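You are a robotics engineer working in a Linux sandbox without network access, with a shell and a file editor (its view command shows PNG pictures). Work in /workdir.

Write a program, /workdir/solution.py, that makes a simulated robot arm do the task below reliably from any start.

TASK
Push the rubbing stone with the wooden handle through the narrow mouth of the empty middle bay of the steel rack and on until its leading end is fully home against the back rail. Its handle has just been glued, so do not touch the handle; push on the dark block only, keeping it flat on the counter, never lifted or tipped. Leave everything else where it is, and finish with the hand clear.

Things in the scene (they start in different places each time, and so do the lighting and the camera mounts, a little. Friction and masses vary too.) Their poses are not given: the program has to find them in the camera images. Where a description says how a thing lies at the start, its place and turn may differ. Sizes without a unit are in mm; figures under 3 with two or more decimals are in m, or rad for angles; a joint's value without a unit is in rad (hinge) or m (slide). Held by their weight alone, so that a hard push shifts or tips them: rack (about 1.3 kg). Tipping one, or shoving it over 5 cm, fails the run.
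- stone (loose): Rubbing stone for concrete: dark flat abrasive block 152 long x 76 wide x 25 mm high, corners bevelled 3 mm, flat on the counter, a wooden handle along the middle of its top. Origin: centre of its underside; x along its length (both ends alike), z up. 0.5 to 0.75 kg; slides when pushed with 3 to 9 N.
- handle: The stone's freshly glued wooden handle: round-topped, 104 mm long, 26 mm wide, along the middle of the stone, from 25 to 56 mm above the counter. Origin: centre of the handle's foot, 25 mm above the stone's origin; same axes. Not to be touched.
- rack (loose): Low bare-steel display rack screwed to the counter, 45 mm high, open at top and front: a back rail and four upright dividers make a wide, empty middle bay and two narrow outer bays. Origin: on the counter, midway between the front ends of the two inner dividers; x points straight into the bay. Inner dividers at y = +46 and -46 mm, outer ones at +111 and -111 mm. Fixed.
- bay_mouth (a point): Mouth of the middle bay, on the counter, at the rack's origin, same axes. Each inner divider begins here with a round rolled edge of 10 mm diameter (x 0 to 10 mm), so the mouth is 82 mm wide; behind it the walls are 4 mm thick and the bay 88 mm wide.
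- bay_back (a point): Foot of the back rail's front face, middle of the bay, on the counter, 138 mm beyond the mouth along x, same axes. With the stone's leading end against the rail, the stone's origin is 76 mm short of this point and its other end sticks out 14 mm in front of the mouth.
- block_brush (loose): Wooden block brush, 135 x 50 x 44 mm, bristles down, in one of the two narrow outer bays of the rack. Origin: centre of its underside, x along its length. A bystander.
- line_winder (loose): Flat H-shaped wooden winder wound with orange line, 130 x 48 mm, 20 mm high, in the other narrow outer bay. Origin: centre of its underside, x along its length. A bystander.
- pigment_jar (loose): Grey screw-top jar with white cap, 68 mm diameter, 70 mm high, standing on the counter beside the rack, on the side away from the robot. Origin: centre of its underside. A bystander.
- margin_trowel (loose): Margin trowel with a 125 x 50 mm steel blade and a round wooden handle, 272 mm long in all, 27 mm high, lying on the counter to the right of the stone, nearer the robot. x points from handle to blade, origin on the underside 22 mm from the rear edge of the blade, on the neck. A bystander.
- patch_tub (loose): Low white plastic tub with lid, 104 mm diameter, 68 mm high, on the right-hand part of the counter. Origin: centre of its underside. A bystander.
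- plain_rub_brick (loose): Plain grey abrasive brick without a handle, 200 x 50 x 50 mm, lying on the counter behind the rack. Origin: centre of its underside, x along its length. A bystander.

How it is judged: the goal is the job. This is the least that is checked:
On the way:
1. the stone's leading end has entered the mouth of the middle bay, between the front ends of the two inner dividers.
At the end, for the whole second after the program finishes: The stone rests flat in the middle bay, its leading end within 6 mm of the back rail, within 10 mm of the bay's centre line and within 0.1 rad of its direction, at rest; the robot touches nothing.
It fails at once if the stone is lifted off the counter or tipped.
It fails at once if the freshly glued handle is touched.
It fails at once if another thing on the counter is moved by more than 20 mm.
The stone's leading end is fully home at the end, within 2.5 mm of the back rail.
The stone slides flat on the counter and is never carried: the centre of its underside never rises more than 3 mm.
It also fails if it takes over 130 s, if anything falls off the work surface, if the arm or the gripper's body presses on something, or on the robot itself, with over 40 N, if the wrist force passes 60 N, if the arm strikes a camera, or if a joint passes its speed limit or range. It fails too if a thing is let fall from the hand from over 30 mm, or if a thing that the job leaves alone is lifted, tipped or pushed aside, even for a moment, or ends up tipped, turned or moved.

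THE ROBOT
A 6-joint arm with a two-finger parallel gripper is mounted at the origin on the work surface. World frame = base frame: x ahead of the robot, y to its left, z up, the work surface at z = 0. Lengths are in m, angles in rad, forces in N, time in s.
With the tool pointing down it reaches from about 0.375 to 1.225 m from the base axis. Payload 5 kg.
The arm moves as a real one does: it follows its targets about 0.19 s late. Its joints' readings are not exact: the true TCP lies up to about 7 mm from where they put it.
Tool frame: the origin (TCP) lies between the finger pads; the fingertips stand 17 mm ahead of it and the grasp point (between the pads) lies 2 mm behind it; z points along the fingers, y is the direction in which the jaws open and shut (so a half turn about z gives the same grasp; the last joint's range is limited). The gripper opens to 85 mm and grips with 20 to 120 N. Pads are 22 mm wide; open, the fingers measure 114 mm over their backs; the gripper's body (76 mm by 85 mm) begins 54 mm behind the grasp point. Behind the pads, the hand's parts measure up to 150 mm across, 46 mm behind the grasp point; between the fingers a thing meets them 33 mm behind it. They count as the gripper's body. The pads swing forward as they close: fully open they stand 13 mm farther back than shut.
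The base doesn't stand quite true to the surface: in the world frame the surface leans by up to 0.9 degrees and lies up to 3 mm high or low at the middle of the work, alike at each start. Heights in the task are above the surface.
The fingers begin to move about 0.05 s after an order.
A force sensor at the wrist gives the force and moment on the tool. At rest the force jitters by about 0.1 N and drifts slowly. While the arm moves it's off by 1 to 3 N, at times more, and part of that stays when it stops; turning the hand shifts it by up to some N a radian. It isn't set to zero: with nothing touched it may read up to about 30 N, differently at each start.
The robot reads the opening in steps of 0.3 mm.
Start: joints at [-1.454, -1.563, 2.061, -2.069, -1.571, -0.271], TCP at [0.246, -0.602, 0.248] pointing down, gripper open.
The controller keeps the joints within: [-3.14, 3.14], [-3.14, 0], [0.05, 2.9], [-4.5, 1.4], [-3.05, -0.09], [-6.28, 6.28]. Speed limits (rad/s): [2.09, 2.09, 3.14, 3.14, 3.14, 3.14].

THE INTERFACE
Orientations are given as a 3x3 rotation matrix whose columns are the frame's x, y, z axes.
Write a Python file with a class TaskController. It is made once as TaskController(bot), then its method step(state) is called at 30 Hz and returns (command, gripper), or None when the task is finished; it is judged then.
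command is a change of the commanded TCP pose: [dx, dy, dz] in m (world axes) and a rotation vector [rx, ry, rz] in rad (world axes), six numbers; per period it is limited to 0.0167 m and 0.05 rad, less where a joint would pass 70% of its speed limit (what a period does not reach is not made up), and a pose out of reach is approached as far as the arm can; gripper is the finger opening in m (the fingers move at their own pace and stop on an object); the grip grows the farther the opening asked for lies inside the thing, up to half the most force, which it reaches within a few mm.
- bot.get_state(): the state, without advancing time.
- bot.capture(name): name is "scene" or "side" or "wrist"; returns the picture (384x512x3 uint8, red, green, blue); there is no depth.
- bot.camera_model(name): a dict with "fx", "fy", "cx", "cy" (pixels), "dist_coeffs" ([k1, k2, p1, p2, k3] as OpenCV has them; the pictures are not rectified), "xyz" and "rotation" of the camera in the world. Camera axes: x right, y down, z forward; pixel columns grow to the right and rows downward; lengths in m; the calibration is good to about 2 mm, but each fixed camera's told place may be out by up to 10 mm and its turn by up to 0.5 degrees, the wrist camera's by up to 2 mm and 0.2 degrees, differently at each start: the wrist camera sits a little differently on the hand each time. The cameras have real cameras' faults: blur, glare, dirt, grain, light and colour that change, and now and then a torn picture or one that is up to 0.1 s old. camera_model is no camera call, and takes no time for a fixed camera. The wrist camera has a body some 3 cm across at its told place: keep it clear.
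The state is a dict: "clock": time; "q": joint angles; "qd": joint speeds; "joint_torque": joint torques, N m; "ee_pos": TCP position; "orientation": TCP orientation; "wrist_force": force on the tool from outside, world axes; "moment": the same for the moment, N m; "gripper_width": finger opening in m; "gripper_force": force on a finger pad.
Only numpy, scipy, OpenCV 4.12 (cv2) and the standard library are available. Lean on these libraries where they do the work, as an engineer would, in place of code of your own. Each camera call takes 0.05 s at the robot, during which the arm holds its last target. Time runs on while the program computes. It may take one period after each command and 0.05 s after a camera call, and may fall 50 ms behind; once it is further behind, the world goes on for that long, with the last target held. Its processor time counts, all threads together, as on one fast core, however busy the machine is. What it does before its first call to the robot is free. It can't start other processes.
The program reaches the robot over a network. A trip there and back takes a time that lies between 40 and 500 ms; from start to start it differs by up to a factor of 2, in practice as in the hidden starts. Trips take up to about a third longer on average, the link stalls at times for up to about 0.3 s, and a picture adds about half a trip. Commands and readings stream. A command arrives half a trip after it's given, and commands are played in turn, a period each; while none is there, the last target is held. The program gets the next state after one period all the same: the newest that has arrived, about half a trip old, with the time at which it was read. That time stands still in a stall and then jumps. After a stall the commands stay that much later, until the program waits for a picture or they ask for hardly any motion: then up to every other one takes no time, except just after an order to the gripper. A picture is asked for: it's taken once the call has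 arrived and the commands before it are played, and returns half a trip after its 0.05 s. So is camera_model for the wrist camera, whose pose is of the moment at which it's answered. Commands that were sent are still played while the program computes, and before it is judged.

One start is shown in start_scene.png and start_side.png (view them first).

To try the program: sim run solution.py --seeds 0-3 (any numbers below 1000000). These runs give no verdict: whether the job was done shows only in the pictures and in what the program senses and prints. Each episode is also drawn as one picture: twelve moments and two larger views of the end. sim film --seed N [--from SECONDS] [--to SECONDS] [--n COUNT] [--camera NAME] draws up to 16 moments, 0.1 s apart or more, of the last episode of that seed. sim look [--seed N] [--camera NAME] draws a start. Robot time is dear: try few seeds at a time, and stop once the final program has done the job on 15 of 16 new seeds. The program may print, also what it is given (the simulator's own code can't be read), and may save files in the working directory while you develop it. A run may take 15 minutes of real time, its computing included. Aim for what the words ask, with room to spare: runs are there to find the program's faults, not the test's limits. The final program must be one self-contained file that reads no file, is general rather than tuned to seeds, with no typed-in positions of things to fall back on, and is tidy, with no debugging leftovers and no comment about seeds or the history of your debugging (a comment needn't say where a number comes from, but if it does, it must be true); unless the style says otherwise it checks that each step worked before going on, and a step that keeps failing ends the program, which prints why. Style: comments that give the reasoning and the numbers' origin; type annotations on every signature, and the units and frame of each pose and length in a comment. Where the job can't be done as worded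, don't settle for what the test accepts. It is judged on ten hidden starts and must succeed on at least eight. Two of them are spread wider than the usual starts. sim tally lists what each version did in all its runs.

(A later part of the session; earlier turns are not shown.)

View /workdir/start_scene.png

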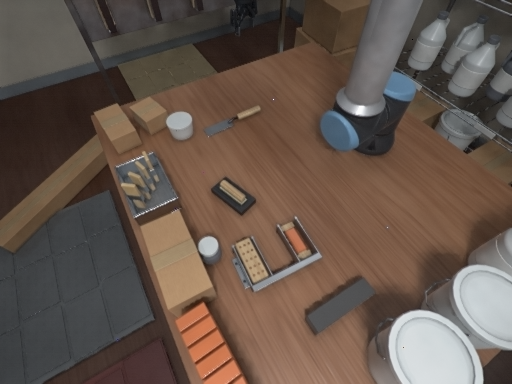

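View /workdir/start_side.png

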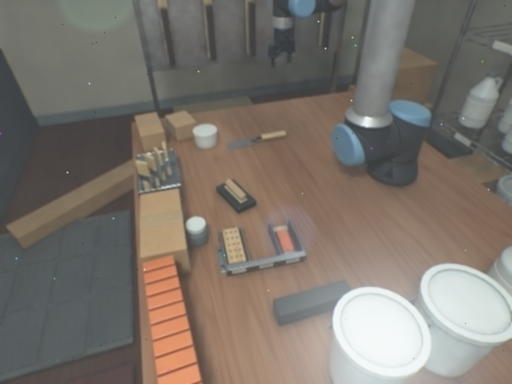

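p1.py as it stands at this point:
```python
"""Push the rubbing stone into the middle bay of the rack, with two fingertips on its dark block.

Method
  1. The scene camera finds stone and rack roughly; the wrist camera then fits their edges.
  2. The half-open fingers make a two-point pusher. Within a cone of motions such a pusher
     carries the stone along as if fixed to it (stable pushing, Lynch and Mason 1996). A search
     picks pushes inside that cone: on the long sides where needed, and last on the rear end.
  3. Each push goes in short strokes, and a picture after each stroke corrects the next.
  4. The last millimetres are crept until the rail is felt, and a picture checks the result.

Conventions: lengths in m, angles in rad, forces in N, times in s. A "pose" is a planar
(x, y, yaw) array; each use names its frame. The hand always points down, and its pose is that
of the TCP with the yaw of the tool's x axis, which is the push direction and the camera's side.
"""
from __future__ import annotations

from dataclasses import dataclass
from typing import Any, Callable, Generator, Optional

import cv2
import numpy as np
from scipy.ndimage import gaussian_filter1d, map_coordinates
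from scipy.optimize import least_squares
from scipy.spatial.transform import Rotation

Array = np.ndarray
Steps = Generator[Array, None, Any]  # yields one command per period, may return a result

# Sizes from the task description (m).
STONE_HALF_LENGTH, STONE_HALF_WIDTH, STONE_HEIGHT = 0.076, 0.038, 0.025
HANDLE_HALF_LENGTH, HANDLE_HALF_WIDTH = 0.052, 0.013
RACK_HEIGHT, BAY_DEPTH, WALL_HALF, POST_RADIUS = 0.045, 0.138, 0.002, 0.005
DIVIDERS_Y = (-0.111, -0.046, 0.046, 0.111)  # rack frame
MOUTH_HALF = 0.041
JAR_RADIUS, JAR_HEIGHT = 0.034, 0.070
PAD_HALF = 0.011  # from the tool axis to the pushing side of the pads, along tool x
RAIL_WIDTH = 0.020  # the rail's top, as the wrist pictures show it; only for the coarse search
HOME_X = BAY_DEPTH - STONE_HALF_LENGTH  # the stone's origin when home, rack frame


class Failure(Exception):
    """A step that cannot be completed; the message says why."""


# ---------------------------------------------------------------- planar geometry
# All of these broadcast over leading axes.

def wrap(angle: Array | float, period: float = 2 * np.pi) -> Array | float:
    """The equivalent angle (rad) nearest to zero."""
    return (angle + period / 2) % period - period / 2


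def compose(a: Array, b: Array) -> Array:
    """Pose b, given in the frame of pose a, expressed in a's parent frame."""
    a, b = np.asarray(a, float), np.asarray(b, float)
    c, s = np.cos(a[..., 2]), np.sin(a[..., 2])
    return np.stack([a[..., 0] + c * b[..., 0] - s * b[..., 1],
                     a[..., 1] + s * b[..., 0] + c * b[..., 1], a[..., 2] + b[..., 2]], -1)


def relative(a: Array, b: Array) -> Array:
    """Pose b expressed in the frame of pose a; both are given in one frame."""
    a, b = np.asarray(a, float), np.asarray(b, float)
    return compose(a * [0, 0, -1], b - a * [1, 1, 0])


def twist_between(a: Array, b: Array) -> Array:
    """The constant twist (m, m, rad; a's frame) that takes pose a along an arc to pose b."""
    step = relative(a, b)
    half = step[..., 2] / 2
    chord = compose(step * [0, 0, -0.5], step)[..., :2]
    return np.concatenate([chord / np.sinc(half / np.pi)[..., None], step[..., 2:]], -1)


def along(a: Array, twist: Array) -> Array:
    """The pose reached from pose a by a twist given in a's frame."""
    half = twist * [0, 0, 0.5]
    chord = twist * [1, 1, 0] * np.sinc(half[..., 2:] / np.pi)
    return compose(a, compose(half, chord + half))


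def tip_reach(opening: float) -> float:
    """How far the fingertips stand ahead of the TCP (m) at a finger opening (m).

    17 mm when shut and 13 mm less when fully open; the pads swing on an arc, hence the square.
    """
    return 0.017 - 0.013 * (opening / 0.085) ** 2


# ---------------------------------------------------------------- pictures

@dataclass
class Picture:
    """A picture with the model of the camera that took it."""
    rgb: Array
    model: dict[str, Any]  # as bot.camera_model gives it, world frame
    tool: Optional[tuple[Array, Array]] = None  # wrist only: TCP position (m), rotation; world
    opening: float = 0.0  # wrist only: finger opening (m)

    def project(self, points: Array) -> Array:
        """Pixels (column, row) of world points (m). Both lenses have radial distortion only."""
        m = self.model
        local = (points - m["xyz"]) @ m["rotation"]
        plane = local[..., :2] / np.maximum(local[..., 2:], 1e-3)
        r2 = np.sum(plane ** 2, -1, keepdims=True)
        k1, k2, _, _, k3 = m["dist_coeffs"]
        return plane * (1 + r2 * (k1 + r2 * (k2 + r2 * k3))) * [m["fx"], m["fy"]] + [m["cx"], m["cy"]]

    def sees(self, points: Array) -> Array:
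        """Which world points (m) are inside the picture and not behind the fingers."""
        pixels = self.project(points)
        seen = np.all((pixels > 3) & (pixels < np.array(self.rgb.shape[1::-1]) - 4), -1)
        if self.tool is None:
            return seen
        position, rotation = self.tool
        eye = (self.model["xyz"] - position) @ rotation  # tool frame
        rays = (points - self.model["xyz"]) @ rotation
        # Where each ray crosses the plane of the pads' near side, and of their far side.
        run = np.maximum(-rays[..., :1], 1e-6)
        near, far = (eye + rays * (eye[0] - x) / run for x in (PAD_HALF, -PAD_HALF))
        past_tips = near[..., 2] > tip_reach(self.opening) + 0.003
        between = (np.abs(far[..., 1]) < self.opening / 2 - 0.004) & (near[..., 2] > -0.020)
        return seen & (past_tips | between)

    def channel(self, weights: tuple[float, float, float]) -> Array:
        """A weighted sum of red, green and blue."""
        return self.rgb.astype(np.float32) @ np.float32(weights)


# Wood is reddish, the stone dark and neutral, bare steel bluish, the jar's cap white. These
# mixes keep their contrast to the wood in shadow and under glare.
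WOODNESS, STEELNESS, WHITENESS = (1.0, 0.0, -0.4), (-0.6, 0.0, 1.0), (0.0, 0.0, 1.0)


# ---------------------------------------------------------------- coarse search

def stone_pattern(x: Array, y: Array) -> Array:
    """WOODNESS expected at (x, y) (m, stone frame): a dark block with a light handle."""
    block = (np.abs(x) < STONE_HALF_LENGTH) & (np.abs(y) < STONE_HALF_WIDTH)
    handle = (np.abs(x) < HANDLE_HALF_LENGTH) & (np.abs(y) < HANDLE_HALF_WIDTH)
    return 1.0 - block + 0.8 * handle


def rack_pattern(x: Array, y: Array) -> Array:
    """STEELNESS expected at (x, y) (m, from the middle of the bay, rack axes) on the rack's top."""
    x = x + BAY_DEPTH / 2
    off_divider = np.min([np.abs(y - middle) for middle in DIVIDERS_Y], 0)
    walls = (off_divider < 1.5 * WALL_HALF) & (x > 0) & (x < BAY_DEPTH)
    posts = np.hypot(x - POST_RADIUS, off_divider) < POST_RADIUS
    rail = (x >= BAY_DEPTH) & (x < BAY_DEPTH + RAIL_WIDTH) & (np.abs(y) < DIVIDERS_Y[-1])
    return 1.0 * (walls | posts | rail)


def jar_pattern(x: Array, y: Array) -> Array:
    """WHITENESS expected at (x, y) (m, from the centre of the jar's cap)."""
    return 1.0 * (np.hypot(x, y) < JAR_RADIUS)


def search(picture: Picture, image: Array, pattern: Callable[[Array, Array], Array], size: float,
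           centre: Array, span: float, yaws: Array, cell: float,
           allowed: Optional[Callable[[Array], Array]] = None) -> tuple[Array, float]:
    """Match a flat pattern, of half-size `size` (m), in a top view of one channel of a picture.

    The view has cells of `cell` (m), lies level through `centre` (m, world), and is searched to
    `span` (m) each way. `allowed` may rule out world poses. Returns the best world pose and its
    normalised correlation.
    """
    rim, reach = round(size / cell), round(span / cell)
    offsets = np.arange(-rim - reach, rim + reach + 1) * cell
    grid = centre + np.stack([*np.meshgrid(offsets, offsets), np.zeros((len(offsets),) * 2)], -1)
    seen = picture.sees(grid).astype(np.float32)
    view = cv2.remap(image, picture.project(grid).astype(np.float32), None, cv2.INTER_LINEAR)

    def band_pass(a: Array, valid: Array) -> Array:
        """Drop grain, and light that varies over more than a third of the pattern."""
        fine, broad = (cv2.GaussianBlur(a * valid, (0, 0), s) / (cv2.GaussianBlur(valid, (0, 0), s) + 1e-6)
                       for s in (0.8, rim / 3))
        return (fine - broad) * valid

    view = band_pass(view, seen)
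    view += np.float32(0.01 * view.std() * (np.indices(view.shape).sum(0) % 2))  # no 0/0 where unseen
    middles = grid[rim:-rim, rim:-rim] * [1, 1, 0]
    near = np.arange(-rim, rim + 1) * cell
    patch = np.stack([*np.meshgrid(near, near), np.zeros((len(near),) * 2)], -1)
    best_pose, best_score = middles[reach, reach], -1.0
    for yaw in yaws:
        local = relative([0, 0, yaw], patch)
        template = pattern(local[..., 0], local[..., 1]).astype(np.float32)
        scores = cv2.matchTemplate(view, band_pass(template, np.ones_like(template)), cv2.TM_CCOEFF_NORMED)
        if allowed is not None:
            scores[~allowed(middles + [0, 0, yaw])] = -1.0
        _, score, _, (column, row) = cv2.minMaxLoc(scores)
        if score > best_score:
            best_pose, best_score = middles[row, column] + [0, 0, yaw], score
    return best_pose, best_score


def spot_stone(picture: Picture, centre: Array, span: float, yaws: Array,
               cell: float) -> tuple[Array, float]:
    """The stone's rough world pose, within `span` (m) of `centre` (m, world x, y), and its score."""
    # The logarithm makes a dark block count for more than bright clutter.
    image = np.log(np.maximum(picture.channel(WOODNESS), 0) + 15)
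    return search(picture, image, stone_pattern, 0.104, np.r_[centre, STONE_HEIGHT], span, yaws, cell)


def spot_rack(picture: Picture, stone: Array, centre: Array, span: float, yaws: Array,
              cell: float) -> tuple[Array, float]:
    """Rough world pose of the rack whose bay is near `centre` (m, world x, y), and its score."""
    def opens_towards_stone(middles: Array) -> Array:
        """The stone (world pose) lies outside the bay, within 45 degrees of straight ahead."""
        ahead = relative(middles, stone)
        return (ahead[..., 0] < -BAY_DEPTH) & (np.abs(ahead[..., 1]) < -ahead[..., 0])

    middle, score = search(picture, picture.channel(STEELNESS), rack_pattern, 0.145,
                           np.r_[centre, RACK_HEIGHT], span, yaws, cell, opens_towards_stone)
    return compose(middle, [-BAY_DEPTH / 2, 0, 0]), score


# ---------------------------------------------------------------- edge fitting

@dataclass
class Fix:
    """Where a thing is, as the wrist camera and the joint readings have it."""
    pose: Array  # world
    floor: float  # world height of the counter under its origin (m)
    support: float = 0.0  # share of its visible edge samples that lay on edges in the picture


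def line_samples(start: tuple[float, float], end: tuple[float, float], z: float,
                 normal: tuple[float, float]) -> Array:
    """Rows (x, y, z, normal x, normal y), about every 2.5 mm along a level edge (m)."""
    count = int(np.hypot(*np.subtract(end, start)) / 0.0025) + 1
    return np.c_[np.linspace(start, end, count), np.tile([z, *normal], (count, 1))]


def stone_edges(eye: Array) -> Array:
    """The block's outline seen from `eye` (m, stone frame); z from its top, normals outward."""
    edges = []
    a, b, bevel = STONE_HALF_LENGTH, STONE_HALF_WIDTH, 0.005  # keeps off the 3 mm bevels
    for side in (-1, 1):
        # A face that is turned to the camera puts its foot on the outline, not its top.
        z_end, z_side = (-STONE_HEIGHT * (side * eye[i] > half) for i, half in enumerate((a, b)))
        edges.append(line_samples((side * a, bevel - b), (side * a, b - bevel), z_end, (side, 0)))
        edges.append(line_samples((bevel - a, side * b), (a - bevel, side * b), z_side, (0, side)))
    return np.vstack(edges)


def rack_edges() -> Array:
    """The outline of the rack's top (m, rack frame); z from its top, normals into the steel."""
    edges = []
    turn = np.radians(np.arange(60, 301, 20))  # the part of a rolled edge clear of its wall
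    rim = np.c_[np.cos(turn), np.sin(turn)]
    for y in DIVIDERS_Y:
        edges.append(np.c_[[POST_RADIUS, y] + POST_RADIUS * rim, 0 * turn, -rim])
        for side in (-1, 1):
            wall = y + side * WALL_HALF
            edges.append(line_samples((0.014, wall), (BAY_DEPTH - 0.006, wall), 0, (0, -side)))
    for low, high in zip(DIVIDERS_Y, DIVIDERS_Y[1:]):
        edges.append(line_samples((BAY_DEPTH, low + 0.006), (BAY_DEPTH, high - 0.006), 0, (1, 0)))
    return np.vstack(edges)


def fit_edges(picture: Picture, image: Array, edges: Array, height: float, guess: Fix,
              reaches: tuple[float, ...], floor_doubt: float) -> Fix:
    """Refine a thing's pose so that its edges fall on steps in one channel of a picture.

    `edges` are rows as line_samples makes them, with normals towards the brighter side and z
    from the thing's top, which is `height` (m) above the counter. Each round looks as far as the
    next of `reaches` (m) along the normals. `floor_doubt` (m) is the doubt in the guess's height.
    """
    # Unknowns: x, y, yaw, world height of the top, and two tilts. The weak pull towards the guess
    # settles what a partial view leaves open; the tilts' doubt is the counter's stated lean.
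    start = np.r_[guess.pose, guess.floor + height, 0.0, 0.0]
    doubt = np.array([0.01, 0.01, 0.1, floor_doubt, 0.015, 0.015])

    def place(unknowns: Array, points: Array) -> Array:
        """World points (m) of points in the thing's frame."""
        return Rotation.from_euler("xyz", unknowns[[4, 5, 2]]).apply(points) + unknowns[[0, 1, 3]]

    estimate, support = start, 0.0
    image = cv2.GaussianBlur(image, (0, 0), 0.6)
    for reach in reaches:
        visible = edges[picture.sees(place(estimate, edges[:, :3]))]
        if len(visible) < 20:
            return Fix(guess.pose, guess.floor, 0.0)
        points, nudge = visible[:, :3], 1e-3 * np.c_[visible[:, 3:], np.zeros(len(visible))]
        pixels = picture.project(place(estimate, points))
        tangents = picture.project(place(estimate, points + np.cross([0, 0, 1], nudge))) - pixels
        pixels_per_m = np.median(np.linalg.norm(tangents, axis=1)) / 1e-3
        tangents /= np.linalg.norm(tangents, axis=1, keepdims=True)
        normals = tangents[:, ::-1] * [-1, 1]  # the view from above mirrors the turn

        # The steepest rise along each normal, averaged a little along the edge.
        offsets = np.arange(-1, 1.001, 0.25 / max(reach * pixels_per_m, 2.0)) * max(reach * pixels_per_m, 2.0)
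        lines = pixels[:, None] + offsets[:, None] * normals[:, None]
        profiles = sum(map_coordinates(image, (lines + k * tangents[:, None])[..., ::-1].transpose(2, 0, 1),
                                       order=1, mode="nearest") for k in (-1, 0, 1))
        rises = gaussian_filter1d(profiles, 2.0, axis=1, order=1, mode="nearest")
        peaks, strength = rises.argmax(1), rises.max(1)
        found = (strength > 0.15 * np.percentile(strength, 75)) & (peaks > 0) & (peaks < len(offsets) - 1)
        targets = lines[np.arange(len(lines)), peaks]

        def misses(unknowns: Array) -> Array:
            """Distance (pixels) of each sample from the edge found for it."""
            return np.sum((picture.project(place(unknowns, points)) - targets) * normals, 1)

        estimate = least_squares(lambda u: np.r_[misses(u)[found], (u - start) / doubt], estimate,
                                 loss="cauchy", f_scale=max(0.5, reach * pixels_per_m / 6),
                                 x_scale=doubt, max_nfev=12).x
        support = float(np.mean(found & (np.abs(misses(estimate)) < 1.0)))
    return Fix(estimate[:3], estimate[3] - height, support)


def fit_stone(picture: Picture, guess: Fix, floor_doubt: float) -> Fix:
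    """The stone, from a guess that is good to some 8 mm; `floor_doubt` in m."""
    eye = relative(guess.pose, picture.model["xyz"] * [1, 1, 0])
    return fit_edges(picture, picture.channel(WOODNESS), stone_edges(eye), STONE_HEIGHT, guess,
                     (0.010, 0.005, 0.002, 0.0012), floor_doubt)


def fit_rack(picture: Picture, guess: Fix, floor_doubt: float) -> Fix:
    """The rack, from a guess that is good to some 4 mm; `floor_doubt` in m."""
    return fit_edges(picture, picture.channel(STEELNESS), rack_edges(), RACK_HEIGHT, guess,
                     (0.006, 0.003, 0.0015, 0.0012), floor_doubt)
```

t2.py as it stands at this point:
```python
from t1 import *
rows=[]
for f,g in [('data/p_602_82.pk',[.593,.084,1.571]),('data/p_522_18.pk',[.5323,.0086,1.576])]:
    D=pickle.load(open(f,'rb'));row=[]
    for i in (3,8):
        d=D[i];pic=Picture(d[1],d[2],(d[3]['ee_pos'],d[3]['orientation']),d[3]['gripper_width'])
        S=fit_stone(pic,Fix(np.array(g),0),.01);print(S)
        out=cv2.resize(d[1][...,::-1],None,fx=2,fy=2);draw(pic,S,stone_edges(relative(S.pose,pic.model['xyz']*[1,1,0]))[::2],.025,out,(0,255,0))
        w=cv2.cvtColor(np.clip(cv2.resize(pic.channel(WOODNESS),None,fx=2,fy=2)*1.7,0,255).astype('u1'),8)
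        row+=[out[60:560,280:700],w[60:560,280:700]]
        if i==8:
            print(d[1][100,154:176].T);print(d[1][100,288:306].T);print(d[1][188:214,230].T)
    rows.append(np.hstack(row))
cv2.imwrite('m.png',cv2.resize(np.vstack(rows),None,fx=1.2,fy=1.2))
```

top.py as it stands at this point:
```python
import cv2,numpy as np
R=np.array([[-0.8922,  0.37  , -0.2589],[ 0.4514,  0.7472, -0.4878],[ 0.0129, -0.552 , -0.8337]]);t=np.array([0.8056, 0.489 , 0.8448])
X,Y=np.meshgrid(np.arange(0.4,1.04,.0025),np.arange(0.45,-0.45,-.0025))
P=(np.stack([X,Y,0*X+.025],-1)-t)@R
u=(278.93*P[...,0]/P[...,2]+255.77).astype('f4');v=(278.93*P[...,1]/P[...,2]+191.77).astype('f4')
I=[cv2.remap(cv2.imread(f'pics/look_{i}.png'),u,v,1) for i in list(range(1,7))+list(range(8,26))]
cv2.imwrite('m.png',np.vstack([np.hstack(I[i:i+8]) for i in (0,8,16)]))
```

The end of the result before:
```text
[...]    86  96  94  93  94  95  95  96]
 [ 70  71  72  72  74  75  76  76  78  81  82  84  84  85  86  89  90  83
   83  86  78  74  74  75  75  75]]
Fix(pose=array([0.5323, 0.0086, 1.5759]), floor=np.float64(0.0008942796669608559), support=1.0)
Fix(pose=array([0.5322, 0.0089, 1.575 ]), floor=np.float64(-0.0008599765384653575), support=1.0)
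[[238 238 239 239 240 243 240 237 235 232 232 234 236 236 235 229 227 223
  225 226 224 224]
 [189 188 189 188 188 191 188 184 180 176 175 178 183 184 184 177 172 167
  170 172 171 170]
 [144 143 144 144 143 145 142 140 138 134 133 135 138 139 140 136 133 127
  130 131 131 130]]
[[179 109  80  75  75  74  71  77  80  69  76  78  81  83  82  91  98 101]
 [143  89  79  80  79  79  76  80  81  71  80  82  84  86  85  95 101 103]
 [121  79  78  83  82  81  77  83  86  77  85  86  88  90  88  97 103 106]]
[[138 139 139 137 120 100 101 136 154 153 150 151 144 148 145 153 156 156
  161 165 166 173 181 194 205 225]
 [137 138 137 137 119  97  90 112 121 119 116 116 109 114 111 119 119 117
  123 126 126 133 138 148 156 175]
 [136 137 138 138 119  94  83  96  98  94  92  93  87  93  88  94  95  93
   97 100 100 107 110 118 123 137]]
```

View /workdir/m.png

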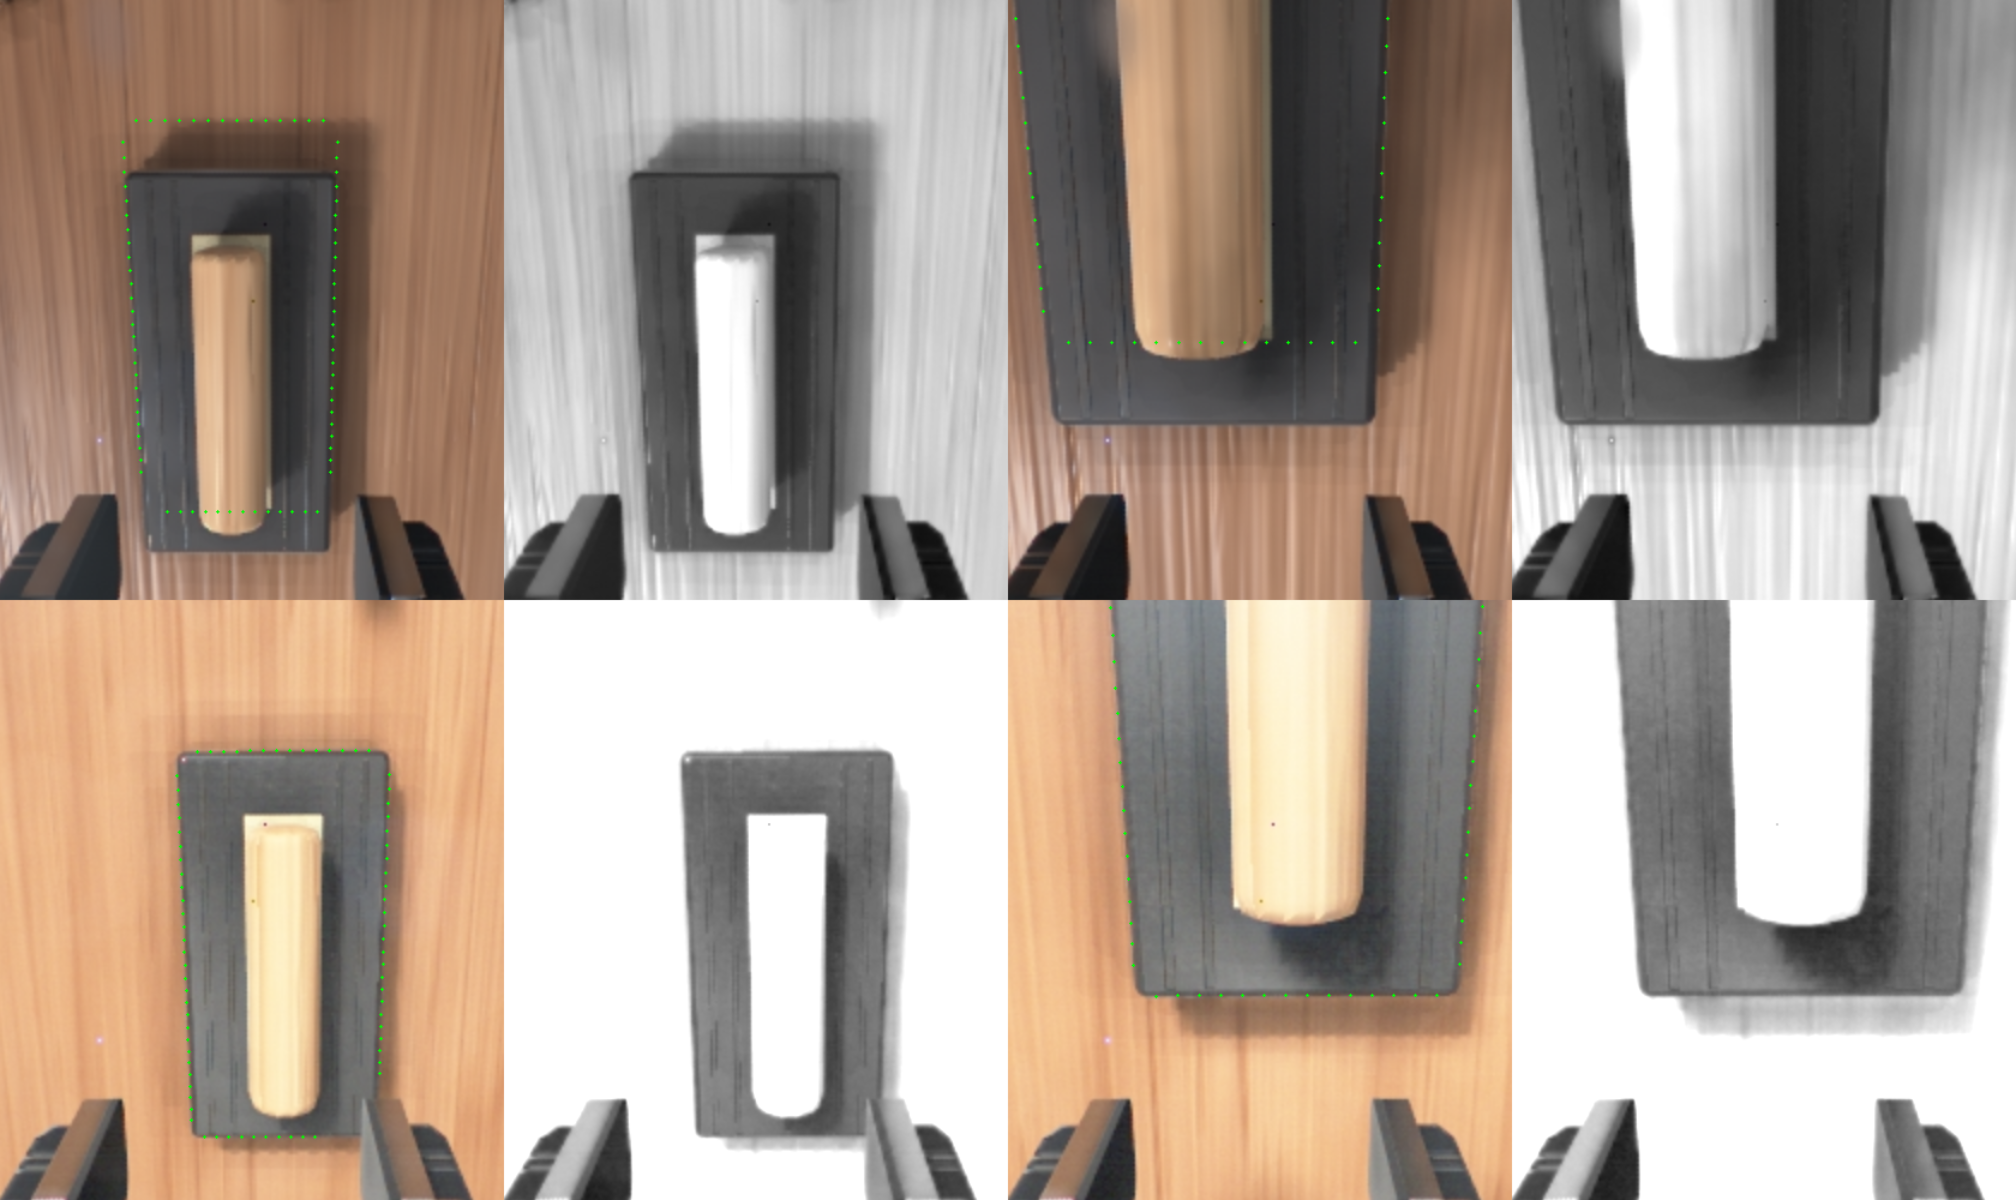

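```bash
cd /workdir; python3 - <<'E'
s=open('p1.py').read()
s=s.replace('''        return seen & (past_tips | between)
''','''        outside = (np.abs(near[..., 1]) > self.opening / 2 + 0.025) & (near[..., 2] > -0.015)
        return seen & (past_tips | between | outside)
''')
a=s.index('    def channel(');b=s.index('# ---------------------------------------------------------------- coarse search')
s=s[:a]+'''    def woodness(self) -> Array:
        """High on reddish wood, low on the dark neutral block; a ratio, so shadows barely show."""
        red, _, blue = cv2.split(np.log(self.rgb.astype(np.float32) + 20))
        return red - 0.7 * blue

    def steelness(self) -> Array:
        """High on bluish bare steel and on white, low on wood."""
        red, _, blue = cv2.split(self.rgb.astype(np.float32))
        return blue - 0.6 * red


'''+s[b:]
s=s.replace('''    # The logarithm makes a dark block count for more than bright clutter.
    image = np.log(np.maximum(picture.channel(WOODNESS), 0) + 15)
    return search(picture, image, stone_pattern, 0.104, np.r_[centre, STONE_HEIGHT], span, yaws, cell)
''','''    return search(picture, picture.woodness(), stone_pattern, 0.104, np.r_[centre, STONE_HEIGHT],
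                  span, yaws, cell)
''')
s=s.replace('picture.channel(WOODNESS)','picture.woodness()').replace('picture.channel(STEELNESS)','picture.steelness()')
s=s.replace('"""WOODNESS','"""Woodness').replace('"""STEELNESS','"""Steelness').replace('"""WHITENESS','"""Steelness')
s=s.replace('''

# ---------------------------------------------------------------- edge fitting''','''

def spot_jar(picture: Picture, rack: Array) -> Array:
    """Centre (m, rack frame) of the jar's white cap beside the rack (world pose)."""
    def beside_rack(middles: Array) -> Array:
        """Clear of the outer dividers and level with the rack."""
        local = relative(rack, middles)
        return (np.abs(local[..., 1]) > DIVIDERS_Y[-1] + JAR_RADIUS) & (np.abs(local[..., 0]) < BAY_DEPTH)

    cap, _ = search(picture, picture.steelness(), jar_pattern, 0.05, np.r_[rack[:2], JAR_HEIGHT],
                    0.24, np.zeros(1), 0.004, beside_rack)
    return relative(rack, cap)[:2]


# ---------------------------------------------------------------- edge fitting''')
s=s.replace('''    support: float = 0.0  # share of its visible edge samples that lay on edges in the picture''',
'''    support: float = 0.0  # share of edge samples found in the picture, in the worse direction''')
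s=s.replace('''        support = float(np.mean(found & (np.abs(misses(estimate)) < 1.0)))
''','''        # Lengthwise and crosswise edges are counted apart: either set can fit without the other.
        agree = found & (np.abs(misses(estimate)) < 1.2)
        crosswise = np.abs(visible[:, 3]) > 0.7
        support = min(agree[part].sum() / max(part.sum(), 8) for part in (crosswise, ~crosswise))
''')
s=s.replace('''        offsets = np.arange(-1, 1.001, 0.25 / max(reach * pixels_per_m, 2.0)) * max(reach * pixels_per_m, 2.0)
''','''        quarters = round(4 * max(reach * pixels_per_m, 2.0))
        offsets = np.arange(-quarters, quarters + 1) / 4  # pixels
''')
open('p1.py','w').write(s)
E
cat > p2.py <<'E'


# ---------------------------------------------------------------- planning the pushes
# Poses in this part are the stone's, in the rack frame, unless said otherwise.

OPENING = 0.050  # puts both pads on the 70 mm flat of the stone's end, with 3 mm to spare each side
PUSHER_HALF = 0.028  # from the tool axis to the middle of each pad, along tool y
PAD_FRICTION = 0.5  # assumed, on the low side for a rubber pad on an abrasive
MAX_OFFSET = 0.035  # along a long side: keeps the outer pad 6 mm short of the bevel
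STANDOFF = 0.012  # gap to the stone on coming down; the wrist camera is good to some 3 mm
ENTRY_X = -STONE_HALF_LENGTH - 0.008  # the last stop: leading end 8 mm before the mouth
MIN_RADIUS = 0.375  # the arm's inner reach with the tool pointing down

# How the weight rests is unknown, so a push must hold at both extremes: all on the corners, or
# spread evenly. Points are (x, y) in the stone frame.
CORNERS = np.array([(x, y) for x in (-1, 1) for y in (-1, 1)], float)
STONE_CORNERS = CORNERS * [STONE_HALF_LENGTH, STONE_HALF_WIDTH]
SUPPORTS = (STONE_CORNERS, np.array([(x * STONE_HALF_LENGTH, y * STONE_HALF_WIDTH)
                                     for x in (-0.75, -0.25, 0.25, 0.75) for y in (-0.5, 0.5)]))


@dataclass(frozen=True)
class Face:
    """A face of the block to push on."""
    name: str
    heading: float  # direction of the push in the stone frame (rad)
    depth: float  # from the stone's origin to the face (m)
    max_offset: float  # how far off the face's middle the pusher may stand (m)

    def contact(self, offset: Array | float, gap: float = 0.0) -> Array:
        """Hand pose in the stone frame, `offset` (m) left of the face's middle, `gap` (m) off it."""
        local = np.stack(np.broadcast_arrays(-self.depth - PAD_HALF - gap, offset, 0.0), -1)
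        return compose([0, 0, self.heading], local)

    def travel(self, twist: Array) -> Array:
        """The part (m) of a twist (stone frame) that lies along the push."""
        return twist[..., :2] @ [np.cos(self.heading), np.sin(self.heading)]


REAR = Face("rear end", 0.0, STONE_HALF_LENGTH, 0.0)
SIDES = (Face("right side", np.pi / 2, STONE_HALF_WIDTH, MAX_OFFSET),
         Face("left side", -np.pi / 2, STONE_HALF_WIDTH, MAX_OFFSET))


@dataclass
class Push:
    """One push along an arc."""
    face: Face
    offset: float  # of the pusher, to the left of the face's middle (m)
    goal: Array  # the stone's pose after it, rack frame


def strain(face: Face, twist: Array, offset: Optional[float] = None) -> tuple[Array, Array]:
    """How near a twist (stone frame) is to losing the stone, and the pusher's offset (m) for it.

    The force that the counter's friction calls for must lie in the pads' friction cone, and its
    line must pass between the pads; 1 is the limit of either. The best offset is chosen unless
    one is given.
    """
    slants, crossings = [], []
    c, s = np.cos(face.heading), np.sin(face.heading)
    for points in SUPPORTS:
        across = points[:, ::-1] * [-1, 1]
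        slips = twist[..., None, :2] + twist[..., None, 2:] * across
        drags = slips / (np.linalg.norm(slips, axis=-1, keepdims=True) + 1e-12)
        force, moment = drags.sum(-2), (drags * across).sum((-2, -1))
        ahead, sideways = np.maximum(force @ [c, s], 1e-9), force @ [-s, c]
        slants.append(np.abs(sideways) / ahead / PAD_FRICTION)
        crossings.append(-(moment + face.depth * sideways) / ahead)
    if offset is None:
        offset = np.clip(np.mean(crossings, 0), -face.max_offset, face.max_offset)
    worst = np.max([*slants, *(np.abs(y - offset) / PUSHER_HALF for y in crossings)], 0)
    return np.where(face.travel(twist) > 0, worst, np.inf), offset


def within_grip(push: Push, twist: Array) -> Array:
    """The twist (stone frame) with as much of its steering as the pusher can deliver."""
    straight = push.face.travel(twist) * np.array([np.cos(push.face.heading), np.sin(push.face.heading), 0])
    options = straight + np.linspace(1, 0, 21)[:, None] * (twist - straight)
    strains = strain(push.face, options, push.offset)[0]
    return options[np.argmin(np.maximum(strains, 0.9))]  # the first option with a tenth to spare


def will_enter(stone: Array) -> bool:
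    """Whether a push from here, straightening as it goes, passes the rolled edges untouched."""
    nose = compose(stone, [STONE_HALF_LENGTH, 0, 0])
    return bool(abs(nose[1]) < 0.0022 and abs(stone[2]) < 0.03)  # of 3 mm play on each side


@dataclass
class Planner:
    """Chooses pushes that bring the stone square in front of the mouth."""
    rack: Array  # world pose
    jar: Array  # centre (m, rack frame)

    def is_clear(self, face: Face, start: Array, twist: Array, offset: Array) -> Array:
        """Whether stone and hand stay off rack and jar, and within reach, along each arc."""
        stones = along(start, twist * np.linspace(0, 1, 5).reshape(-1, *[1] * twist.ndim))
        hands = compose(stones, face.contact(offset, STANDOFF / 2))

        def front(poses: Array, half_x: float, half_y: float) -> Array:
            """Largest rack x (m) of a rectangle with these half-sizes (m) at each pose."""
            return poses[..., 0] + half_x * np.abs(np.cos(poses[..., 2])) + half_y * np.abs(np.sin(poses[..., 2]))

        def off_jar(poses: Array, half_x: float, half_y: float) -> Array:
            """Gap (m) between such a rectangle and the jar."""
            local = np.abs(relative(poses, np.r_[self.jar, 0])[..., :2])
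            return np.linalg.norm(np.maximum(local - [half_x, half_y], 0), axis=-1) - JAR_RADIUS

        # Only the fingers (40 by 100 mm with their links) come as low as the rack; the jar reaches
        # the wide part of the hand (85 by 150 mm).
        nose = front(stones, STONE_HALF_LENGTH, STONE_HALF_WIDTH)
        clear = ((nose < np.maximum(-0.006, nose[0] + 0.001))
                 & (front(hands, 0.020 + STANDOFF / 2, 0.050) < -0.008)
                 & (off_jar(stones, STONE_HALF_LENGTH, STONE_HALF_WIDTH) > 0.010)
                 & (off_jar(hands, 0.043 + STANDOFF / 2, 0.075) > 0.008)
                 & (np.linalg.norm(compose(self.rack, hands)[..., :2], axis=-1) > MIN_RADIUS - 0.02))
        return clear.all(0)

    def price(self, face: Face, start: Array, goals: Array, limit: float) -> tuple[Array, Array]:
        """Cost (inf if unsafe) and pusher offset (m) of the arcs from start poses to goal poses."""
        twist = twist_between(start, goals)
        strains, offset = strain(face, twist)
        cost = strains + 3.0 * np.linalg.norm(twist[..., :2], axis=-1)  # 0.1 m costs as 0.3 strain
        return np.where((strains < limit) & self.is_clear(face, start, twist, offset), cost, np.inf), offset

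    def next_push(self, stone: Array) -> Push:
        """The first push of the cheapest way in, of at most two side pushes and the last push."""
        entry = np.array([ENTRY_X, 0.0, 0.0])
        # The last push keeps half of its steering in reserve, a side push a quarter.
        last_limit, side_limit = 0.5, 0.75
        if (will_enter(stone) and stone[0] > ENTRY_X - 0.02) or np.isfinite(
                self.price(REAR, stone, entry, last_limit)[0]):
            return Push(REAR, 0.0, entry)

        # Candidate goals: a grid around the stone, and finer steps on the bay's centre line.
        grid = np.stack(np.meshgrid(np.linspace(-0.03, 0.03, 7) + stone[0], np.linspace(-0.08, 0.08, 33),
                                    np.linspace(-0.6, 0.6, 25)), -1).reshape(-1, 3)
        line = np.outer(np.linspace(-0.03, 0.03, 61) + stone[0], [1, 0, 0])
        small = stone + np.stack(np.meshgrid([0.0], np.linspace(-0.02, 0.02, 21),
                                             np.linspace(-0.1, 0.1, 21)), -1).reshape(-1, 3)
        goals = np.vstack([line, grid, small])
        best_cost, best = np.inf, None
        for face in SIDES:
            first, offsets = self.price(face, stone, goals, side_limit)
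            usable = np.isfinite(first) & (face.travel(twist_between(stone, goals)) > 0.002)
            if not usable.any():
                continue
            stops = goals[usable]
            # What remains from each stop: the last push (its strain counts double, as nothing
            # follows to mend it), or one more side push, or else more than that.
            rest = 2.0 * self.price(REAR, stops, entry, last_limit - 0.1)[0]
            rest[(stops[:, 1] == 0) & (stops[:, 2] == 0)] = 0.3
            squared = (stops * [1, 0, 0])[None] + np.outer(np.linspace(-0.02, 0.02, 5), [1, 0, 0])[:, None]
            for other in SIDES:
                rest = np.minimum(rest, 2.0 + self.price(other, stops, squared, side_limit - 0.1)[0].min(0))
            rest = np.minimum(rest, 5.0 + 30.0 * np.abs(stops[:, 1]) + 10.0 * np.abs(stops[:, 2]))
            total = first[usable] + rest
            i = int(np.argmin(total))
            if total[i] < best_cost:
                best_cost, best = total[i], Push(face, float(offsets[usable][i]), stops[i])
        if best is None:
            raise Failure("no push on the stone is both safe and within reach")
        return best
E
for s in $(seq 24 63); do sim look --seed $s --camera scene >/dev/null; done
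cat p1.py p2.py > pp.py; cat > t3.py <<'E'
from pp import *
import pickle,glob,time
np.set_printoptions(precision=3,suppress=True)
m=pickle.load(open('data/p_522_18.pk','rb'))[0][2]
outs=[]
for i in list(range(1,7))+list(range(8,66)):
    im=cv2.imread(f'pics/look_{i}.png');sc=Picture(im[...,::-1],m)
    s,a=spot_stone(sc,np.array([.65,0]),.5,np.radians(np.arange(0,180,7.5)),.005)
    r,b=spot_rack(sc,s,s[:2],.35,np.radians(np.arange(-180,180,5)),.005)
    j=spot_jar(sc,r);q=relative(r,s);q[2]=wrap(q[2],np.pi);q0=q.copy()
    P=Planner(r,j);seq=[];t=time.time()
    for k in range(5):
        p=P.next_push(q);seq.append(p.face.name[:2]);q=p.goal
        if p.face is REAR:break
    print(i,s[:2],round(a,2),r,round(b,2),'jar',j,'rel',q0,seq,round(time.time()-t,2))
E
python3 t3.py
```

```text
1 [0.565 0.055] 0.71 [0.513 0.238 1.833] 0.74 jar [-0.024 -0.184] rel [-0.191 -0.003 -0.131] ['ri', 're'] 0.11
2 [ 0.51 -0.05] 0.89 [0.548 0.097 1.396] 0.74 jar [ 0.006 -0.174] rel [-0.151  0.012 -0.48 ] ['ri', 'le', 're'] 0.18
3 [ 0.505 -0.07 ] 0.87 [0.486 0.121 1.658] 0.67 jar [-0.007 -0.172] rel [-0.192 -0.002 -0.349] ['ri', 're'] 0.08
4 [ 0.61 -0.1 ] 0.9 [0.616 0.076 1.658] 0.76 jar [-0.03  -0.162] rel [-0.175  0.021 -0.349] ['ri', 're'] 0.08
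5 [ 0.505 -0.09 ] 0.85 [0.518 0.107 1.396] 0.69 jar [-0.002 -0.175] rel [-0.196 -0.021 -0.349] ['ri', 're'] 0.08
6 [ 0.535 -0.115] 0.85 [0.55  0.021 1.571] 0.77 jar [-0.032 -0.168] rel [-0.136  0.015 -0.262] ['le', 'ri', 're'] 0.18
8 [0.52  0.015] 0.79 [0.577 0.148 1.309] 0.72 jar [ 0.002 -0.178] rel [-0.144  0.021  0.262] ['le', 're'] 0.09
9 [0.77  0.085] 0.61 [0.525 0.266 1.571] 0.41 jar [-0.024 -0.168] rel [-0.181 -0.245  0.   ] ['ri', 're'] 0.21
10 [0.59 0.1 ] 0.8 [0.547 0.232 1.745] 0.71 jar [-0.007 -0.177] rel [-0.138 -0.019 -0.044] ['ri', 're'] 0.09
11 [ 0.42  -0.035] 0.71 [0.443 0.147 1.396] 0.58 jar [-0.027 -0.171] rel [-0.183 -0.009  0.305] ['le', 're'] 0.08
12 [ 0.45 -0.17] 0.79 [ 0.484 -0.019  1.484] 0.68 jar [ 0.003 -0.172] rel [-0.154  0.021 -0.175] ['re'] 0.0
13 [ 0.43  -0.195] 0.83 [ 0.498 -0.028  1.396] 0.75 jar [-0.012 -0.165] rel [-0.176  0.038 -0.349] ['re'] 0.0
14 [ 0.53 -0.03] 0.8 [0.538 0.132 1.396] 0.74 jar [ 0.01  -0.173] rel [-0.161 -0.02  -0.349] ['ri', 're'] 0.08
15 [ 0.56  -0.075] 0.84 [0.53  0.086 1.571] 0.76 jar [ 0.    -0.172] rel [-0.161 -0.03  -0.131] ['ri', 're'] 0.09
16 [ 0.52  -0.005] 0.75 [0.497 0.157 1.745] 0.68 jar [-0.009 -0.169] rel [-0.164  0.005  0.218] ['le', 're'] 0.08
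17 [ 0.515 -0.095] 0.82 [0.522 0.068 1.309] 0.66 jar [-0.018 -0.179] rel [-0.16  -0.035 -0.131] ['ri', 're'] 0.1
18 [0.465 0.045] 0.56 [0.439 0.201 1.484] 0.63 jar [-0.017 -0.178] rel [-0.153 -0.04   0.349] ['ri', 're'] 0.09
19 [ 0.59  -0.005] 0.87 [0.576 0.161 1.658] 0.72 jar [-0.003 -0.172] rel [-0.167  0.001 -0.349] ['ri', 're'] 0.07
20 [ 0.47  -0.025] 0.81 [0.493 0.102 1.396] 0.73 jar [-0.002 -0.175] rel [-0.129  0.001  0.044] ['re'] 0.0
21 [0.505 0.075] 0.84 [0.548 0.247 1.396] 0.63 jar [-0.014 -0.173] rel [-0.177  0.012  0.044] ['le', 're'] 0.09
Traceback (most recent call last):
  File "/workdir/t3.py", line 13, in <module>
    p=P.next_push(q);seq.append(p.face.name[:2]);q=p.goal
  File "/workdir/pp.py", line 504, in next_push
    raise Failure("no push on the stone is both safe and within reach")
pp.Failure: no push on the stone is both safe and within reach
```

```bash
cd /workdir; cat > t4.py <<'E'
from pp import *
import pickle
np.set_printoptions(precision=2,suppress=True,linewidth=200)
m=pickle.load(open('data/p_522_18.pk','rb'))[0][2]
res=[]
for i in list(range(1,7))+list(range(8,66)):
    im=cv2.imread(f'pics/look_{i}.png');sc=Picture(im[...,::-1],m);f=sc.rgb.astype('f4');row=[]
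    ims=[np.log(f[...,0]+10),np.log(f[...,0]+20)-.3*np.log(f[...,2]+20),f[...,0],sc.woodness()]
    for I in ims:
        A=(sc,I,stone_pattern,.104,np.array([.65,0,.025]),.5,np.radians(np.arange(0,180,7.5)),.005)
        s,a=search(*A);s2,b=search(*A,lambda p:np.linalg.norm(p[...,:2]-s[:2],axis=-1)>.1);row+=[a,a-b]
        if I is ims[0]: s0=s
    r,b=spot_rack(sc,s0,s0[:2],.35,np.radians(np.arange(-180,180,5)),.005)
    q=relative(r,s0);q[2]=wrap(q[2],np.pi)
    res.append(row);print(i,np.array(row),s0[:2],round(b,2),r,(q*[1000,1000,57.3]).round())
res=np.array(res);print(res.min(0),np.percentile(res,10,axis=0),res.mean(0))
E
python3 t4.py
```

```text
1 [0.52 0.07 0.58 0.14 0.49 0.04 0.71 0.24] [0.56 0.06] 0.74 [0.51 0.24 1.83] [-189.    2.   -8.]
2 [0.77 0.14 0.82 0.21 0.71 0.07 0.89 0.28] [ 0.52 -0.04] 0.74 [0.55 0.1  1.4 ] [-146.    8.  -28.]
3 [0.75 0.28 0.79 0.33 0.68 0.22 0.87 0.39] [ 0.51 -0.07] 0.67 [0.49 0.12 1.66] [-187.   -3.  -20.]
4 [0.79 0.16 0.83 0.21 0.75 0.13 0.9  0.37] [ 0.61 -0.1 ] 0.76 [0.62 0.08 1.66] [-170.   21.  -20.]
5 [0.74 0.24 0.78 0.25 0.69 0.19 0.85 0.3 ] [ 0.51 -0.09] 0.69 [0.52 0.11 1.4 ] [-191.  -25.  -28.]
6 [0.73 0.21 0.77 0.29 0.67 0.14 0.85 0.26] [ 0.54 -0.11] 0.77 [0.55 0.02 1.57] [-131.   15.  -15.]
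8 [0.62 0.09 0.67 0.14 0.59 0.1  0.79 0.27] [0.52 0.01] 0.72 [0.58 0.15 1.31] [-145.   26.   15.]
9 [0.61 0.06 0.62 0.06 0.6  0.12 0.61 0.02] [0.77 0.09] 0.41 [0.53 0.27 1.57] [-181. -245.    0.]
10 [0.54 0.   0.62 0.06 0.54 0.   0.8  0.24] [ 0.79 -0.43] 0.46 [ 0.62 -0.7  -3.05] [-194. -248.   10.]
11 [0.49 0.03 0.55 0.   0.5  0.05 0.71 0.2 ] [0.57 0.48] 0.39 [ 0.53  0.42 -1.83] [-70.  15. -60.]
12 [0.66 0.12 0.69 0.16 0.58 0.05 0.79 0.27] [ 0.45 -0.17] 0.68 [ 0.48 -0.02  1.48] [-149.   21.  -10.]
13 [0.74 0.18 0.79 0.21 0.69 0.15 0.83 0.28] [ 0.44 -0.19] 0.75 [ 0.5  -0.03  1.4 ] [-171.   34.  -20.]
14 [0.69 0.23 0.74 0.27 0.68 0.22 0.8  0.31] [ 0.54 -0.03] 0.74 [0.54 0.13 1.4 ] [-155.  -24.  -20.]
15 [0.74 0.29 0.78 0.27 0.68 0.22 0.84 0.31] [ 0.56 -0.07] 0.76 [0.53 0.09 1.57] [-156.  -30.   -8.]
16 [0.61 0.09 0.56 0.03 0.59 0.09 0.75 0.2 ] [0.38 0.44] 0.34 [ 0.05  0.33 -1.92] [-209.  266.  -63.]
17 [0.69 0.08 0.74 0.16 0.64 0.05 0.82 0.29] [ 0.52 -0.1 ] 0.66 [0.52 0.07 1.31] [-160.  -35.   -8.]
18 [0.5  0.   0.52 0.04 0.48 0.   0.56 0.04] [0.5  0.48] 0.41 [0.67 0.35 0.  ] [-166.  130.    0.]
19 [0.74 0.28 0.78 0.27 0.71 0.24 0.87 0.34] [0.59 0.  ] 0.72 [0.58 0.16 1.66] [-162.   -5.  -20.]
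20 [0.71 0.04 0.75 0.09 0.68 0.02 0.81 0.23] [ 0.47 -0.02] 0.73 [0.49 0.1  1.4 ] [-124.    1.    3.]
21 [0.73 0.25 0.75 0.27 0.71 0.22 0.84 0.26] [0.51 0.08] 0.63 [0.55 0.25 1.4 ] [-171.    8.    3.]
22 [0.6  0.04 0.55 0.05 0.59 0.03 0.52 0.01] [0.42 0.41] 0.44 [0.66 0.4  0.  ] [-246.   10.    0.]
23 [0.74 0.27 0.76 0.29 0.71 0.23 0.81 0.33] [ 0.46 -0.14] 0.61 [0.51 0.01 1.4 ] [-154.   27.  -20.]
24 [0.56 0.03 0.62 0.12 0.54 0.03 0.71 0.12] [ 0.53 -0.18] 0.68 [ 0.55 -0.03  1.66] [-144.   34.   18.]
25 [0.66 0.18 0.63 0.1  0.67 0.19 0.68 0.11] [0.59 0.48] 0.35 [0.87 0.14 0.  ] [-276.  340.  -15.]
26 [0.78 0.26 0.82 0.25 0.74 0.21 0.87 0.34] [ 0.47 -0.13] 0.74 [0.48 0.03 1.57] [-156.    5.  -23.]
27 [0.54 0.03 0.55 0.02 0.51 0.05 0.65 0.15] [0.48 0.46] 0.52 [ 0.53  0.34 -1.66] [-117.  -56.  -78.]
28 [0.58 0.02 0.63 0.07 0.56 0.01 0.75 0.23] [ 0.58 -0.12] 0.81 [0.56 0.01 1.57] [-131.  -20.   15.]
29 [0.84 0.22 0.88 0.28 0.83 0.2  0.9  0.27] [ 0.48 -0.04] 0.67 [0.5  0.07 1.48] [-112.    9.  -18.]
30 [0.55 0.05 0.63 0.13 0.51 0.   0.77 0.21] [0.49 0.06] 0.68 [0.52 0.26 1.4 ] [-198.  -12.   25.]
31 [0.79 0.26 0.82 0.29 0.76 0.23 0.86 0.35] [ 0.56 -0.16] 0.72 [0.53 0.01 1.48] [-169.  -36.  -10.]
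32 [0.5  0.01 0.53 0.03 0.5  0.02 0.66 0.11] [1.02 0.13] 0.38 [ 1.16 -0.04 -1.05] [-218.  -37.  -30.]
33 [0.63 0.   0.68 0.04 0.61 0.04 0.77 0.19] [ 0.57 -0.04] 0.73 [0.53 0.1  1.66] [-144.  -27.   -5.]
34 [0.56 0.05 0.64 0.03 0.54 0.06 0.76 0.21] [ 0.44 -0.02] 0.75 [0.48 0.13 1.57] [-151.   40.    8.]
35 [0.63 0.12 0.68 0.21 0.58 0.05 0.77 0.2 ] [ 0.46 -0.07] 0.68 [0.46 0.07 1.48] [-136.   -8.   -3.]
36 [0.56 0.08 0.55 0.05 0.55 0.08 0.71 0.17] [0.44 0.42] 0.48 [ 0.5   0.35 -1.48] [-72. -58. -88.]
37 [0.6  0.11 0.61 0.13 0.62 0.1  0.69 0.15] [ 0.65 -0.18] 0.78 [ 0.56 -0.01  1.83] [-180.  -42.   30.]
38 [0.68 0.06 0.63 0.02 0.67 0.07 0.77 0.2 ] [0.48 0.43] 0.64 [ 0.55  0.3  -1.57] [-136.  -70.  -90.]
39 [0.74 0.21 0.79 0.26 0.71 0.19 0.86 0.34] [0.52 0.03] 0.74 [0.48 0.19 1.75] [-165.   -4.  -33.]
40 [0.64 0.08 0.7  0.1  0.61 0.09 0.78 0.17] [ 0.56 -0.01] 0.61 [0.52 0.13 1.66] [-135.  -32.   -5.]
41 [0.78 0.26 0.82 0.31 0.75 0.24 0.87 0.32] [0.56 0.01] 0.77 [0.58 0.16 1.57] [-156.   20.  -15.]
42 [0.74 0.12 0.79 0.19 0.68 0.08 0.87 0.37] [ 0.46 -0.06] 0.64 [0.51 0.08 1.4 ] [-139.   29.  -13.]
43 [0.72 0.05 0.76 0.13 0.67 0.03 0.86 0.36] [ 0.54 -0.09] 0.76 [0.51 0.1  1.66] [-188.  -13.  -28.]
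44 [0.64 0.14 0.61 0.11 0.64 0.15 0.68 0.13] [0.55 0.45] 0.46 [ 0.45  0.38 -1.57] [-71. 105.  75.]
45 [0.68 0.2  0.72 0.23 0.63 0.15 0.79 0.29] [ 0.61 -0.1 ] 0.74 [0.56 0.04 1.75] [-149.  -28.  -18.]
46 [0.66 0.15 0.65 0.12 0.65 0.15 0.65 0.04] [0.56 0.45] 0.29 [ 0.47  0.29 -1.48] [-143.   99.   85.]
47 [0.51 0.03 0.58 0.1  0.47 0.04 0.74 0.23] [ 0.55 -0.15] 0.72 [0.54 0.   1.66] [-151.    4.    3.]
48 [0.71 0.25 0.76 0.31 0.63 0.19 0.84 0.31] [ 0.46 -0.07] 0.64 [0.48 0.08 1.31] [-155.  -13.    0.]
49 [0.6  0.05 0.64 0.12 0.54 0.03 0.73 0.24] [0.47 0.01] 0.65 [0.48 0.15 1.4 ] [-131.  -15.   18.]
50 [0.77 0.22 0.8  0.25 0.76 0.21 0.82 0.18] [ 0.55 -0.11] 0.75 [0.56 0.03 1.66] [-135.   18.    3.]
51 [0.68 0.04 0.72 0.14 0.64 0.01 0.79 0.29] [ 0.62 -0.01] 0.71 [0.58 0.14 1.57] [-146.  -40.   30.]
52 [0.53 0.01 0.53 0.05 0.53 0.04 0.58 0.02] [0.56 0.04] 0.78 [0.52 0.2  1.75] [-161.  -10.   13.]
53 [0.53 0.02 0.57 0.   0.54 0.06 0.69 0.19] [0.47 0.42] 0.36 [0.69 0.42 0.  ] [-216.    0.   23.]
54 [0.59 0.08 0.65 0.17 0.54 0.06 0.81 0.3 ] [ 0.49 -0.01] 0.74 [0.49 0.16 1.4 ] [-170.  -27.   -5.]
55 [0.57 0.08 0.63 0.16 0.56 0.06 0.78 0.22] [ 0.59 -0.06] 0.73 [0.57 0.13 1.75] [-184.    4.   13.]
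56 [0.77 0.22 0.81 0.21 0.71 0.17 0.87 0.33] [ 0.47 -0.1 ] 0.8 [0.44 0.09 1.66] [-188.  -13.  -20.]
57 [0.52 0.04 0.56 0.01 0.52 0.03 0.69 0.19] [0.56 0.49] 0.26 [ 0.5   0.3  -1.83] [-202.    5.  -60.]
58 [0.63 0.09 0.66 0.12 0.59 0.05 0.71 0.22] [ 0.61 -0.12] 0.73 [0.58 0.04 1.66] [-158.  -15.   -5.]
59 [0.52 0.05 0.61 0.13 0.49 0.05 0.77 0.26] [ 0.53 -0.03] 0.73 [0.51 0.13 1.48] [-159.  -35.   13.]
60 [0.75 0.23 0.77 0.23 0.68 0.19 0.86 0.23] [0.57 0.12] 0.74 [0.55 0.25 1.48] [-129.  -27.  -25.]
61 [0.68 0.16 0.71 0.2  0.64 0.12 0.77 0.26] [0.58 0.04] 0.72 [0.57 0.23 1.57] [-191.  -10.   23.]
62 [0.73 0.22 0.71 0.2  0.73 0.27 0.55 0.02] [ 0.54 -0.08] 0.78 [0.49 0.03 1.83] [-122.  -16.   30.]
63 [0.63 0.09 0.64 0.02 0.63 0.08 0.77 0.21] [0.8  0.41] 0.4 [ 0.71  0.31 -2.62] [-120.  -47.   60.]
64 [0.6  0.08 0.59 0.02 0.61 0.06 0.74 0.22] [0.54 0.46] 0.59 [ 0.56  0.39 -1.66] [-69. -27. -55.]
65 [0.72 0.16 0.77 0.23 0.66 0.09 0.85 0.33] [ 0.51 -0.01] 0.71 [0.51 0.14 1.57] [-151.   -0.   -8.]
[0.49 0.   0.52 0.   0.47 0.   0.52 0.01] [0.52 0.02 0.55 0.03 0.51 0.02 0.65 0.11] [0.65 0.12 0.69 0.15 0.62 0.11 0.77 0.23]
```

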